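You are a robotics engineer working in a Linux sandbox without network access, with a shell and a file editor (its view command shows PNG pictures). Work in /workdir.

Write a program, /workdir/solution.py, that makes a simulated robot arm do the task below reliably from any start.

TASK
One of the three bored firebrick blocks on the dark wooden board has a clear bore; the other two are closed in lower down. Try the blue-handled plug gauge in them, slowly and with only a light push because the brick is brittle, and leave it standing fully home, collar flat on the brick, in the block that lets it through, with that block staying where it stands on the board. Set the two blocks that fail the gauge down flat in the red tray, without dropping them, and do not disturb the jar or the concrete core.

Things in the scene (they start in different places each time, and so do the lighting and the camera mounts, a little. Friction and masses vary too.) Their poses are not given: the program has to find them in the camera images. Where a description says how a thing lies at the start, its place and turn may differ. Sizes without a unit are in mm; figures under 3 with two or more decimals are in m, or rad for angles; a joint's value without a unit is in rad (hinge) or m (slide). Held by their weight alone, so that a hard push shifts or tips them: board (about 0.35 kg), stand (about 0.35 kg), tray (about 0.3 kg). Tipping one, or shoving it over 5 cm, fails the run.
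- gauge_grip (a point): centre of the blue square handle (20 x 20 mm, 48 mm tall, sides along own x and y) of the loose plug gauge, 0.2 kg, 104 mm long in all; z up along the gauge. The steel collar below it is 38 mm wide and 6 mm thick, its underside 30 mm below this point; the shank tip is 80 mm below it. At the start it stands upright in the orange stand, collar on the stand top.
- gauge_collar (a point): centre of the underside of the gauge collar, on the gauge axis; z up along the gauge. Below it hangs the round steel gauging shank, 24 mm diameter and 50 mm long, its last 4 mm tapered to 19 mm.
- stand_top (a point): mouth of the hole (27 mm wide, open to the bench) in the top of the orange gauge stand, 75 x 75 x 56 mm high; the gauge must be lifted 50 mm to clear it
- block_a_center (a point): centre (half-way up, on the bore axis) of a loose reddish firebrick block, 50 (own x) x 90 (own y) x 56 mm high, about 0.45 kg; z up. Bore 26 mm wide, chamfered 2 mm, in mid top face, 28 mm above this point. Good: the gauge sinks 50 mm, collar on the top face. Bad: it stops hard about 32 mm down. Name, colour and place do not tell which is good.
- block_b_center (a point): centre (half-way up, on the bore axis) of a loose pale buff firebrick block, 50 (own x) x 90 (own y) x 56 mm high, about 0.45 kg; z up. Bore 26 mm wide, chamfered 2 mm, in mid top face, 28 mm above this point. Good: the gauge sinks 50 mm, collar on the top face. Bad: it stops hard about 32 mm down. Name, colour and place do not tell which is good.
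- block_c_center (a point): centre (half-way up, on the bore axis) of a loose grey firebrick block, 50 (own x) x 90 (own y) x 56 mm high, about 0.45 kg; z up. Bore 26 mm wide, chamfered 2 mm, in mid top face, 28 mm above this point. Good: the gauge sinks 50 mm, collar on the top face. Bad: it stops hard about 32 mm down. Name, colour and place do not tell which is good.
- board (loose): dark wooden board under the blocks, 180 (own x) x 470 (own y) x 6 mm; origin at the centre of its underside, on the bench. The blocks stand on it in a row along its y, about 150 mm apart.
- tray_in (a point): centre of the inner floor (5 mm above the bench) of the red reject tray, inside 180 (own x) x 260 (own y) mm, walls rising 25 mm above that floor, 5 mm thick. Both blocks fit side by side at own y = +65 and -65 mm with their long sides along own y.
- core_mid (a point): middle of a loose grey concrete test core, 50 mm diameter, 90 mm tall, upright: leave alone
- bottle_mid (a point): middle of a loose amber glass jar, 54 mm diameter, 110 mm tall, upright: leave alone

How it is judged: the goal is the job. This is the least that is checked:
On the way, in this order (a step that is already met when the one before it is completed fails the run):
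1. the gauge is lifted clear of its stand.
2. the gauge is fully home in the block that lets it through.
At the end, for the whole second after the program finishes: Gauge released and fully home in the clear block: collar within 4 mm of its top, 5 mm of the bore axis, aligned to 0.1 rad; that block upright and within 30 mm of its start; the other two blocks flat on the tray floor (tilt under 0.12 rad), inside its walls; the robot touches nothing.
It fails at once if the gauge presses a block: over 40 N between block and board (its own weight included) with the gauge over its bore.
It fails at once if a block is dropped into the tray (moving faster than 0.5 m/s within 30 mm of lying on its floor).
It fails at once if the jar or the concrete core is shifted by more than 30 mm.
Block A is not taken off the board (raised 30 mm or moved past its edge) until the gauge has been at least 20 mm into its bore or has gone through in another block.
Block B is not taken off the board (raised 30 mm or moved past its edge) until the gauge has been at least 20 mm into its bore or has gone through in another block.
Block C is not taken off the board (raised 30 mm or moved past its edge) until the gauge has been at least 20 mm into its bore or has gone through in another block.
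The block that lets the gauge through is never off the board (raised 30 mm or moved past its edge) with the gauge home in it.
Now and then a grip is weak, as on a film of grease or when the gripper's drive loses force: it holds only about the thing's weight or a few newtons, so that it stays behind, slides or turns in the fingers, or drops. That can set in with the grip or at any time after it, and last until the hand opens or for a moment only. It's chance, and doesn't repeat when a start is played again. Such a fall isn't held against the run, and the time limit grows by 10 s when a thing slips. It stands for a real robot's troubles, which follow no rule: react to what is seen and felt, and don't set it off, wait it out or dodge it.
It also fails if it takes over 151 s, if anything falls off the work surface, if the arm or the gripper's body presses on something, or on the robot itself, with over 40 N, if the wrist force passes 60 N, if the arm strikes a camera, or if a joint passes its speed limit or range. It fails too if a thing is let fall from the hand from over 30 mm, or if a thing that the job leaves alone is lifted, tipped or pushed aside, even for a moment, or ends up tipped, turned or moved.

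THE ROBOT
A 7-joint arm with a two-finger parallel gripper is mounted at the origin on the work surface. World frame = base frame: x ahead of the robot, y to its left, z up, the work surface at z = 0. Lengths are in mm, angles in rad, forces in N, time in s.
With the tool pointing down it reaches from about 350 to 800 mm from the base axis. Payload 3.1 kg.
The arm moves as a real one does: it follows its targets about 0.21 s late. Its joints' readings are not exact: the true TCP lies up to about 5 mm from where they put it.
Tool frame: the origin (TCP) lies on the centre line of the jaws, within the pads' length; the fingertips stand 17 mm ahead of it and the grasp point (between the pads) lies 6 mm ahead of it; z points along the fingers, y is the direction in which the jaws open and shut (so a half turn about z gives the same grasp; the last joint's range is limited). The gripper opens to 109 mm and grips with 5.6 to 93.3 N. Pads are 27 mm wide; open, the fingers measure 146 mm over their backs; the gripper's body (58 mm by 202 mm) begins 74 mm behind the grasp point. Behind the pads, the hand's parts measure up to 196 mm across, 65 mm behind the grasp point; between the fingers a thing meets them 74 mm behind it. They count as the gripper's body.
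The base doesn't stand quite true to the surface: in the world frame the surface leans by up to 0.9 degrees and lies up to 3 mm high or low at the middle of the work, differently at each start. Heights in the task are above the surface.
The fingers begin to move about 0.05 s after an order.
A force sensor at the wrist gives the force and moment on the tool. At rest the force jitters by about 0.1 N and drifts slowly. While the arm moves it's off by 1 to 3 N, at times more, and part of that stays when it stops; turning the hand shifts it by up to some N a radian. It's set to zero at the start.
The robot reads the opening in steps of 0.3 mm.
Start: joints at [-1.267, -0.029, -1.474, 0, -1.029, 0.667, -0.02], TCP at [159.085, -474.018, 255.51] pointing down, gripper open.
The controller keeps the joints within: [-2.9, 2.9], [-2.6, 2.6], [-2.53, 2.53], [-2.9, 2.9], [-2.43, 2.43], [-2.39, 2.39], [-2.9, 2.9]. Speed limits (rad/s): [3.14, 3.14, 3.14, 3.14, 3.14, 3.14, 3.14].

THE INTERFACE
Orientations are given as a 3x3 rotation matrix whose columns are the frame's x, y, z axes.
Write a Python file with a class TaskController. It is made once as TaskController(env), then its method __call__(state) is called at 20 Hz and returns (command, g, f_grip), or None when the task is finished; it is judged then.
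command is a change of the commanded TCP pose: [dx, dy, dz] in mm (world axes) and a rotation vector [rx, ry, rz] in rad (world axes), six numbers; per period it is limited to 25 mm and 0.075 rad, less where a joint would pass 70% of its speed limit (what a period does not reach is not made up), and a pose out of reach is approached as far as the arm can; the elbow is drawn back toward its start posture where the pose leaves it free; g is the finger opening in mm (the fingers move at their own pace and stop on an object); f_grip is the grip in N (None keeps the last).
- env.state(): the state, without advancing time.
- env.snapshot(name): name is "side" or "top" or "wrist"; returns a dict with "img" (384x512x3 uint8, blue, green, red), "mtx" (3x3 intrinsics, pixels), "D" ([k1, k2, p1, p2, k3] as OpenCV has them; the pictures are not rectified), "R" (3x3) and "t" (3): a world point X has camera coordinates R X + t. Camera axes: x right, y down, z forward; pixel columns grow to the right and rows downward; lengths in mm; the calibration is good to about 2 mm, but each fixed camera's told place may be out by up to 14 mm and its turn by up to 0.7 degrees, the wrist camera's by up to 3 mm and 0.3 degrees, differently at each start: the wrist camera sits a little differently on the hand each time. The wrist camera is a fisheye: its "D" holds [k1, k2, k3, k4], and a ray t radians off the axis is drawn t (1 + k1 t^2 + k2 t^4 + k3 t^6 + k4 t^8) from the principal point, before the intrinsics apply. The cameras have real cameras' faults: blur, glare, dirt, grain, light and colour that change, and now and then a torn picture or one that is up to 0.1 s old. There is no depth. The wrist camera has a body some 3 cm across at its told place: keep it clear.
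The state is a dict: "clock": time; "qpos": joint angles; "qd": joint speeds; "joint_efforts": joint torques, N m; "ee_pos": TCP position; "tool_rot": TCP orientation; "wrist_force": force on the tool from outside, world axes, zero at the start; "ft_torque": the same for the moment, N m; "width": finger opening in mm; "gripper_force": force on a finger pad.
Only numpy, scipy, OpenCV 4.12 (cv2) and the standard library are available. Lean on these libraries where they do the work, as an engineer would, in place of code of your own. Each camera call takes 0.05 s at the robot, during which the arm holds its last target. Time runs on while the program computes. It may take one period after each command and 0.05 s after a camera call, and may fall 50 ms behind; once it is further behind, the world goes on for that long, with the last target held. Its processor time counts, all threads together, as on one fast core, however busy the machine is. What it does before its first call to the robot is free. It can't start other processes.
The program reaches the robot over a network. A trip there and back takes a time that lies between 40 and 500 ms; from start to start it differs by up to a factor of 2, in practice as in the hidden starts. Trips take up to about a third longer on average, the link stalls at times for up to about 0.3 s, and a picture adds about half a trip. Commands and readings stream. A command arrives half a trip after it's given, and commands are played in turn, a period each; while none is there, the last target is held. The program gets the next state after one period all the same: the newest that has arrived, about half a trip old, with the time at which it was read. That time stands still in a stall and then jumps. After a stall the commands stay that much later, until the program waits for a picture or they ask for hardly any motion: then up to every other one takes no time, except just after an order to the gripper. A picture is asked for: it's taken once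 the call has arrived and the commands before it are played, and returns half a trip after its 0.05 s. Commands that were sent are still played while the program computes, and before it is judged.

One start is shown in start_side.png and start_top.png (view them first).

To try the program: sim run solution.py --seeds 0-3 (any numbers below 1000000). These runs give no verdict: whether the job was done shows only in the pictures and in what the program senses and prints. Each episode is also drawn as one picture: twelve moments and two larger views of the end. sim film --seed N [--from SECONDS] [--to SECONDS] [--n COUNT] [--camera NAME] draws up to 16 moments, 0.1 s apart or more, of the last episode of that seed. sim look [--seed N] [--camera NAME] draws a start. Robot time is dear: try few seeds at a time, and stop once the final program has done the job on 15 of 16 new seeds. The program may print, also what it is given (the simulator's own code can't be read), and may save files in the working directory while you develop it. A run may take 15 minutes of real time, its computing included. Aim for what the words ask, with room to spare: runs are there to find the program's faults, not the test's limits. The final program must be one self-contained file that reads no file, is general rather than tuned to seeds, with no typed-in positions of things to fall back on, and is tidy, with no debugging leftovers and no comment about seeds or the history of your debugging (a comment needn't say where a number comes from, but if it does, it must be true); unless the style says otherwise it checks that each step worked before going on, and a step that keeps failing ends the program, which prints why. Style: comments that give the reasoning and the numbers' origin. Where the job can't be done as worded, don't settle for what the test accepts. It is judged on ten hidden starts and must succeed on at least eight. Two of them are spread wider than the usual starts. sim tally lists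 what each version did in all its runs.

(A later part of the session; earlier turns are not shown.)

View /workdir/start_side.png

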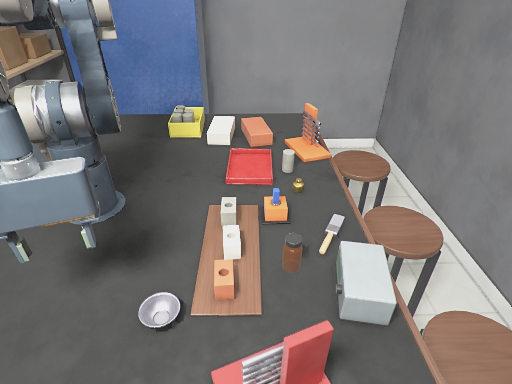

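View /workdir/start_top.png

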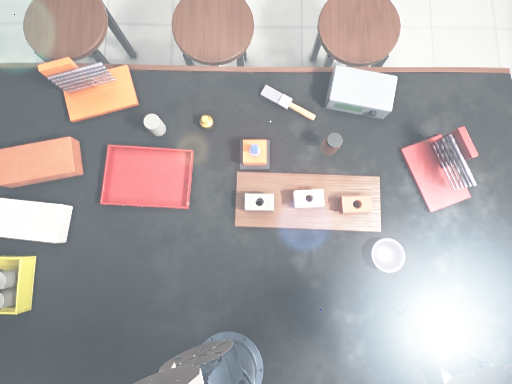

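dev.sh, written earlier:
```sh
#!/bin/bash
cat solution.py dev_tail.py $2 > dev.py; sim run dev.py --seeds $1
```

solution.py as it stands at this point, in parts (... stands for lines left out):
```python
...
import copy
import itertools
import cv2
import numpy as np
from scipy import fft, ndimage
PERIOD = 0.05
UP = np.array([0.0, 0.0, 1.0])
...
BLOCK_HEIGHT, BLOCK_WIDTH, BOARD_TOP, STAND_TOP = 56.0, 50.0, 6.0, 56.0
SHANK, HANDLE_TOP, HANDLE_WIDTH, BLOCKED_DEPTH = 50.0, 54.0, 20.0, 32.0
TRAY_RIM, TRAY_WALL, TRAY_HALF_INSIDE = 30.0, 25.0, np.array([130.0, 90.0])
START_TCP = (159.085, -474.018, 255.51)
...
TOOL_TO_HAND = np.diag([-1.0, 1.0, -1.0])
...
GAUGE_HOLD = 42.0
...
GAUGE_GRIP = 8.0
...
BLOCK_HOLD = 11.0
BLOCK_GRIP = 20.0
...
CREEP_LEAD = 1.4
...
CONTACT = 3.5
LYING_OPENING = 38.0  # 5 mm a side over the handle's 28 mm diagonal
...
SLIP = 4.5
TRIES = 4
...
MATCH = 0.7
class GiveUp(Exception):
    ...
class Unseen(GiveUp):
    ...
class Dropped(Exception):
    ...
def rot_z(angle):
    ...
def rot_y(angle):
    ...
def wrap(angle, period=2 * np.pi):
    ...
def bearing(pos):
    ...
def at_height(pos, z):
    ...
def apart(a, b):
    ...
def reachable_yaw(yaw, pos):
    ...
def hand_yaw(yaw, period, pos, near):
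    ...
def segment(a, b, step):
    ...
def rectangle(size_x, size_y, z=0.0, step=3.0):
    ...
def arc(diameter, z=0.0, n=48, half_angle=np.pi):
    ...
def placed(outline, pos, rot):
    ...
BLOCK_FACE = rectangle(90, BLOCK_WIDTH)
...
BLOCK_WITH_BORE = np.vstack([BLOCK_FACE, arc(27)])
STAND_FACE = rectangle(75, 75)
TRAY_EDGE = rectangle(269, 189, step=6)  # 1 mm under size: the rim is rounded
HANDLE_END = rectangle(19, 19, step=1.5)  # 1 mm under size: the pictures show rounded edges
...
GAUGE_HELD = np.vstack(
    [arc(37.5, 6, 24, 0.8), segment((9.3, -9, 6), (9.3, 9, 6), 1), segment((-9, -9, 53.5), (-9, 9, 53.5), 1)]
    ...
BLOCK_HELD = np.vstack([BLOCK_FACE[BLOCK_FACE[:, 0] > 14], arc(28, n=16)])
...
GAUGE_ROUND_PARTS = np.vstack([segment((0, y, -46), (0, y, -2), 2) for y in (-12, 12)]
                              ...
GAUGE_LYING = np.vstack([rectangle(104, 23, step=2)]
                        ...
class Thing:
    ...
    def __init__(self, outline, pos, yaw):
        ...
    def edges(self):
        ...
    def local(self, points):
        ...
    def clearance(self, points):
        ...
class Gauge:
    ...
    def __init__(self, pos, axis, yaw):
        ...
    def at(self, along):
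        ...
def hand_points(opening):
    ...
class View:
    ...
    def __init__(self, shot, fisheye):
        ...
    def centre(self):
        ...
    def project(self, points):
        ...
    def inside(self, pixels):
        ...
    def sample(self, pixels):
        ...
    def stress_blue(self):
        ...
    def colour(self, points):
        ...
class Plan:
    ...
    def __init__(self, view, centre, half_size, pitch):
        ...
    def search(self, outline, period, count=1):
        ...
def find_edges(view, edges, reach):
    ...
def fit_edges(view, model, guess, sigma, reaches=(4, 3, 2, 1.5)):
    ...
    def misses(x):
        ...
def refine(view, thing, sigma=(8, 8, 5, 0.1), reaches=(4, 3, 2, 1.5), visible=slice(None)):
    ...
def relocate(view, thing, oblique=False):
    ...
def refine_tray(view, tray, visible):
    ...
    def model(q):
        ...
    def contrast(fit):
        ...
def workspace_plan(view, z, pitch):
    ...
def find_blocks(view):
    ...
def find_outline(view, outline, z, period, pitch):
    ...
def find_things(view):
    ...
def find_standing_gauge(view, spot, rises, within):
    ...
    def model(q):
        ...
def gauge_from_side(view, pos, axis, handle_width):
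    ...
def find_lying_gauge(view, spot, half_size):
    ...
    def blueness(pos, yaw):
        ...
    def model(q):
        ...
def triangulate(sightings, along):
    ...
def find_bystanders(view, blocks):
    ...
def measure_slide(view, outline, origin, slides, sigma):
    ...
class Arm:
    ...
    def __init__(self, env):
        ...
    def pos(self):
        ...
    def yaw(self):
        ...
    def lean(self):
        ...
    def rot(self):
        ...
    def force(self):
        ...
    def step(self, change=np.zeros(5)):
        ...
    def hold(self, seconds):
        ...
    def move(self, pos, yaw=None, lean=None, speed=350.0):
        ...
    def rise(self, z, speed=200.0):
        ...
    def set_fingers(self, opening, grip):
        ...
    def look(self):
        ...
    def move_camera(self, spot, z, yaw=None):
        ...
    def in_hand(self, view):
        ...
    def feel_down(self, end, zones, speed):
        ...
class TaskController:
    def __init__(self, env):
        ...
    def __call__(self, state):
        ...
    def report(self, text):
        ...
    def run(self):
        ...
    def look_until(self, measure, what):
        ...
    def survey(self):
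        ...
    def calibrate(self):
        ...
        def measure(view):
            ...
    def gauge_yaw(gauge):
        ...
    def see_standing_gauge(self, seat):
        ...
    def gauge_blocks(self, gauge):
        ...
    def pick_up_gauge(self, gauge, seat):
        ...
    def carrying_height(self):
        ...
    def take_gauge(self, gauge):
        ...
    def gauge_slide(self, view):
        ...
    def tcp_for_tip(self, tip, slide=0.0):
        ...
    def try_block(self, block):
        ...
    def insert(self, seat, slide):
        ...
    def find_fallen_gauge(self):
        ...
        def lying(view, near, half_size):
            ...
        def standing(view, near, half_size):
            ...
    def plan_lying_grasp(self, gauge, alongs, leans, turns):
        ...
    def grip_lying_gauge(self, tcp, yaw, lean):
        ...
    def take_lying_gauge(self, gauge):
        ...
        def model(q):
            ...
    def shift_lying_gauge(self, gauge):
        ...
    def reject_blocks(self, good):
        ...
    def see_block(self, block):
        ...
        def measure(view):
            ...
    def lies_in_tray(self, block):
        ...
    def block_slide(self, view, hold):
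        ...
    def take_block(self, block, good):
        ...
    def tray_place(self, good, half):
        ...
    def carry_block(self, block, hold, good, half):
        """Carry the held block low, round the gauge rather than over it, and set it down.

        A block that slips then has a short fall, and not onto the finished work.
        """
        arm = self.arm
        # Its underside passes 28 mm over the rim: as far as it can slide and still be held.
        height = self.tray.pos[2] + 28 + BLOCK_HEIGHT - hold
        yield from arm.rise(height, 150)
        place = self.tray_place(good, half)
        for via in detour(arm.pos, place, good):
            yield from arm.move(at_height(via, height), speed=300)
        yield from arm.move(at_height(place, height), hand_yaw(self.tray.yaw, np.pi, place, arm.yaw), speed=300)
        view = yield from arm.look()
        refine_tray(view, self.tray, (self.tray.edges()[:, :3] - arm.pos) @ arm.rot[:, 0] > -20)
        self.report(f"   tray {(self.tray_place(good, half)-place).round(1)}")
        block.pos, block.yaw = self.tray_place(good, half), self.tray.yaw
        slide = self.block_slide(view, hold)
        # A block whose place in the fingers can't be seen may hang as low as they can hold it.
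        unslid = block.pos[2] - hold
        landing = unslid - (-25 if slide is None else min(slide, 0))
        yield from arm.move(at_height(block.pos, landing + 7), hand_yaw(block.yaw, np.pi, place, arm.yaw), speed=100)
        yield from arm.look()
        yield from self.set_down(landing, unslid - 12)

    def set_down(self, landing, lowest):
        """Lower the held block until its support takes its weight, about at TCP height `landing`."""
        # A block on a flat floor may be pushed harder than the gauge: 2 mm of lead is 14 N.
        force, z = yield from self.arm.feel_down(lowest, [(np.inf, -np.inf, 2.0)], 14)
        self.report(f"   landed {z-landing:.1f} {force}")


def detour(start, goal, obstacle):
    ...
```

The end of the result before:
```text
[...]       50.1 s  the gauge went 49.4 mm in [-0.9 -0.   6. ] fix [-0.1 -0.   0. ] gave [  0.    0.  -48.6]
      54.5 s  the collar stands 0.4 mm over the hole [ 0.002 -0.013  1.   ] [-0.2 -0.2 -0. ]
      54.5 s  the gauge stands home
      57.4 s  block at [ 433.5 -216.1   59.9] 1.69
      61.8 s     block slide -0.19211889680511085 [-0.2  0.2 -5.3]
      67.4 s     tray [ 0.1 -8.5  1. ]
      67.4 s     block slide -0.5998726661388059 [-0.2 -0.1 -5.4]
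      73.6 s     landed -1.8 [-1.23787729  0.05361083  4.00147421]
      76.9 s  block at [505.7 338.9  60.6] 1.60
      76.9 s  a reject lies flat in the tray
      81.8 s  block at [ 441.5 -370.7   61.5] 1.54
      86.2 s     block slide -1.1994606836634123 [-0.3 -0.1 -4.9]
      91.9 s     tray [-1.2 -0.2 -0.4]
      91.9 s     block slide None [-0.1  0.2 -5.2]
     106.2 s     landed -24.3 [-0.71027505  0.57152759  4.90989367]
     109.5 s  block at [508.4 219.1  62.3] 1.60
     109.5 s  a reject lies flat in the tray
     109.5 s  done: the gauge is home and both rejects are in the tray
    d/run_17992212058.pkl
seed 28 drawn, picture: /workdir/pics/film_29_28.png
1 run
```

```bash
cd /workdir; python3 - <<'E'
exec(open('ed.py').read())
rep("yield from self.set_down(landing, unslid - 12)","yield from self.set_down(landing if slide is not None else unslid, unslid - 12)")
rep('''        # A block on a flat floor may be pushed harder than the gauge: 2 mm of lead is 14 N.
        force, z = yield from self.arm.feel_down(lowest, [(np.inf, -np.inf, 2.0)], 14)''','''        # 2 mm of lead is 14 N. Higher up, where a contact is unlikely, twice that is still safe.
        force, z = yield from self.arm.feel_down(lowest, [(np.inf, -np.inf, 4.0), (landing + 3, -np.inf, 2.0)], 14)''')
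save()
E
cat > drop4.py <<'E'

def _gb(self,g):
    yield from self.arm.hold(.1); return self.blocks[2]
_Base.gauge_blocks=_gb
_cb=_Base.carry_block
def _carry(self,block,hold,good,half):
    self._nc=getattr(self,'_nc',0)+1
    if half not in self.__dict__.setdefault('_did',[]): self._did.append(half); self._arm=half
    return (yield from _cb(self,block,hold,good,half))
_Base.carry_block=_carry
def HOOK(s,st,r):
    h=getattr(s,'_arm',0); k=int(abs(s.stand.pos[0])*1000)%2 if s.stand else 0
    if h:
        y=s.arm.pos[1]; lim={1:[s.blocks[2].pos[1],s.tray.pos[1]-60][k],-1:[s.tray.pos[1]-125,s.blocks[2].pos[1]-170][k]}[h]
        if y>lim: s._arm=0; s._op=8; print('DROP',s.arm.pos)
    if getattr(s,'_op',0)>0:
        s._op-=1; return r[0],65,r[2]
    return r
E
./dev.sh 29-31 drop4.py | grep -v "   slide"
```

```text
seed 29: ran (39.93 s, 0.51 s of it while the program computed)
  peaks (forces smoothed over 0.04 s; joint_speed as a share of its limit): {'wrist_N': 6.15, 'joint_speed': 0.45}
  printed:
      11.5 s  camera error [ 0.4 -1.3] dz -0.2 off [-0.5  0.4 -0. ] [0.004 0.001 1.   ]
      14.9 s  block at [ 445.3 -226.7   67. ] 1.61
      19.4 s     block slide -11.449442414546306 [ 0.1 -0.  -1.6]
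      19.4 s  the block did not come along
      19.4 s     landed -1.5 None
      22.6 s  block at [ 444.7 -226.4   67.2] 1.61
      27.1 s     block slide -2.098497224254322 [ 0.3 -0.2 -4.8]
    DROP [393.41441712 -48.67114777 103.        ]
      29.9 s  the block has left the fingers
      38.3 s  giving up: cannot see the block standing upright
    d/run_17992212875.pkl
seed 30: ran (29.47 s, 0.4 s of it while the program computed)
  peaks (forces smoothed over 0.04 s; joint_speed as a share of its limit): {'wrist_N': 5.66, 'joint_speed': 0.46}
  printed:
      10.3 s  camera error [-0.  -1.5] dz 0.5 off [-0.4  0.1 -0. ] [-0.009 -0.003  1.   ]
      13.6 s  block at [ 452.1 -146.5   59.2] 1.67
      18.0 s     block slide -2.100648262150811 [-0.   0.4 -4.5]
    DROP [367.16710814  13.70561955 106.8306487 ]
      20.8 s  the block has left the fingers
      27.9 s  giving up: cannot see the block standing upright
    d/run_17992212695.pkl
seed 31: ran (31.47 s, 0.41 s of it while the program computed)
  peaks (forces smoothed over 0.04 s; joint_speed as a share of its limit): {'wrist_N': 5.42, 'joint_speed': 0.47}
  printed:
      10.7 s  camera error [-2.7  1.7] dz 0.3 off [-0.2  0.1 -0. ] [-0.011 -0.018  1.   ]
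      13.6 s  block at [ 509.3 -105.    61.3] 1.82
      18.0 s     block slide 0.8147748170506741 [ 0.  -0.1 -4.3]
    DROP [469.06460575 255.09012022 104.69731216]
      22.2 s  the block has left the fingers
      29.9 s  giving up: cannot see the block standing upright
    d/run_17992212717.pkl
seed 29 drawn, picture: /workdir/pics/film_32_29.png
seed 30 drawn, picture: /workdir/pics/film_32_30.png
seed 31 drawn, picture: /workdir/pics/film_32_31.png
3 run
```

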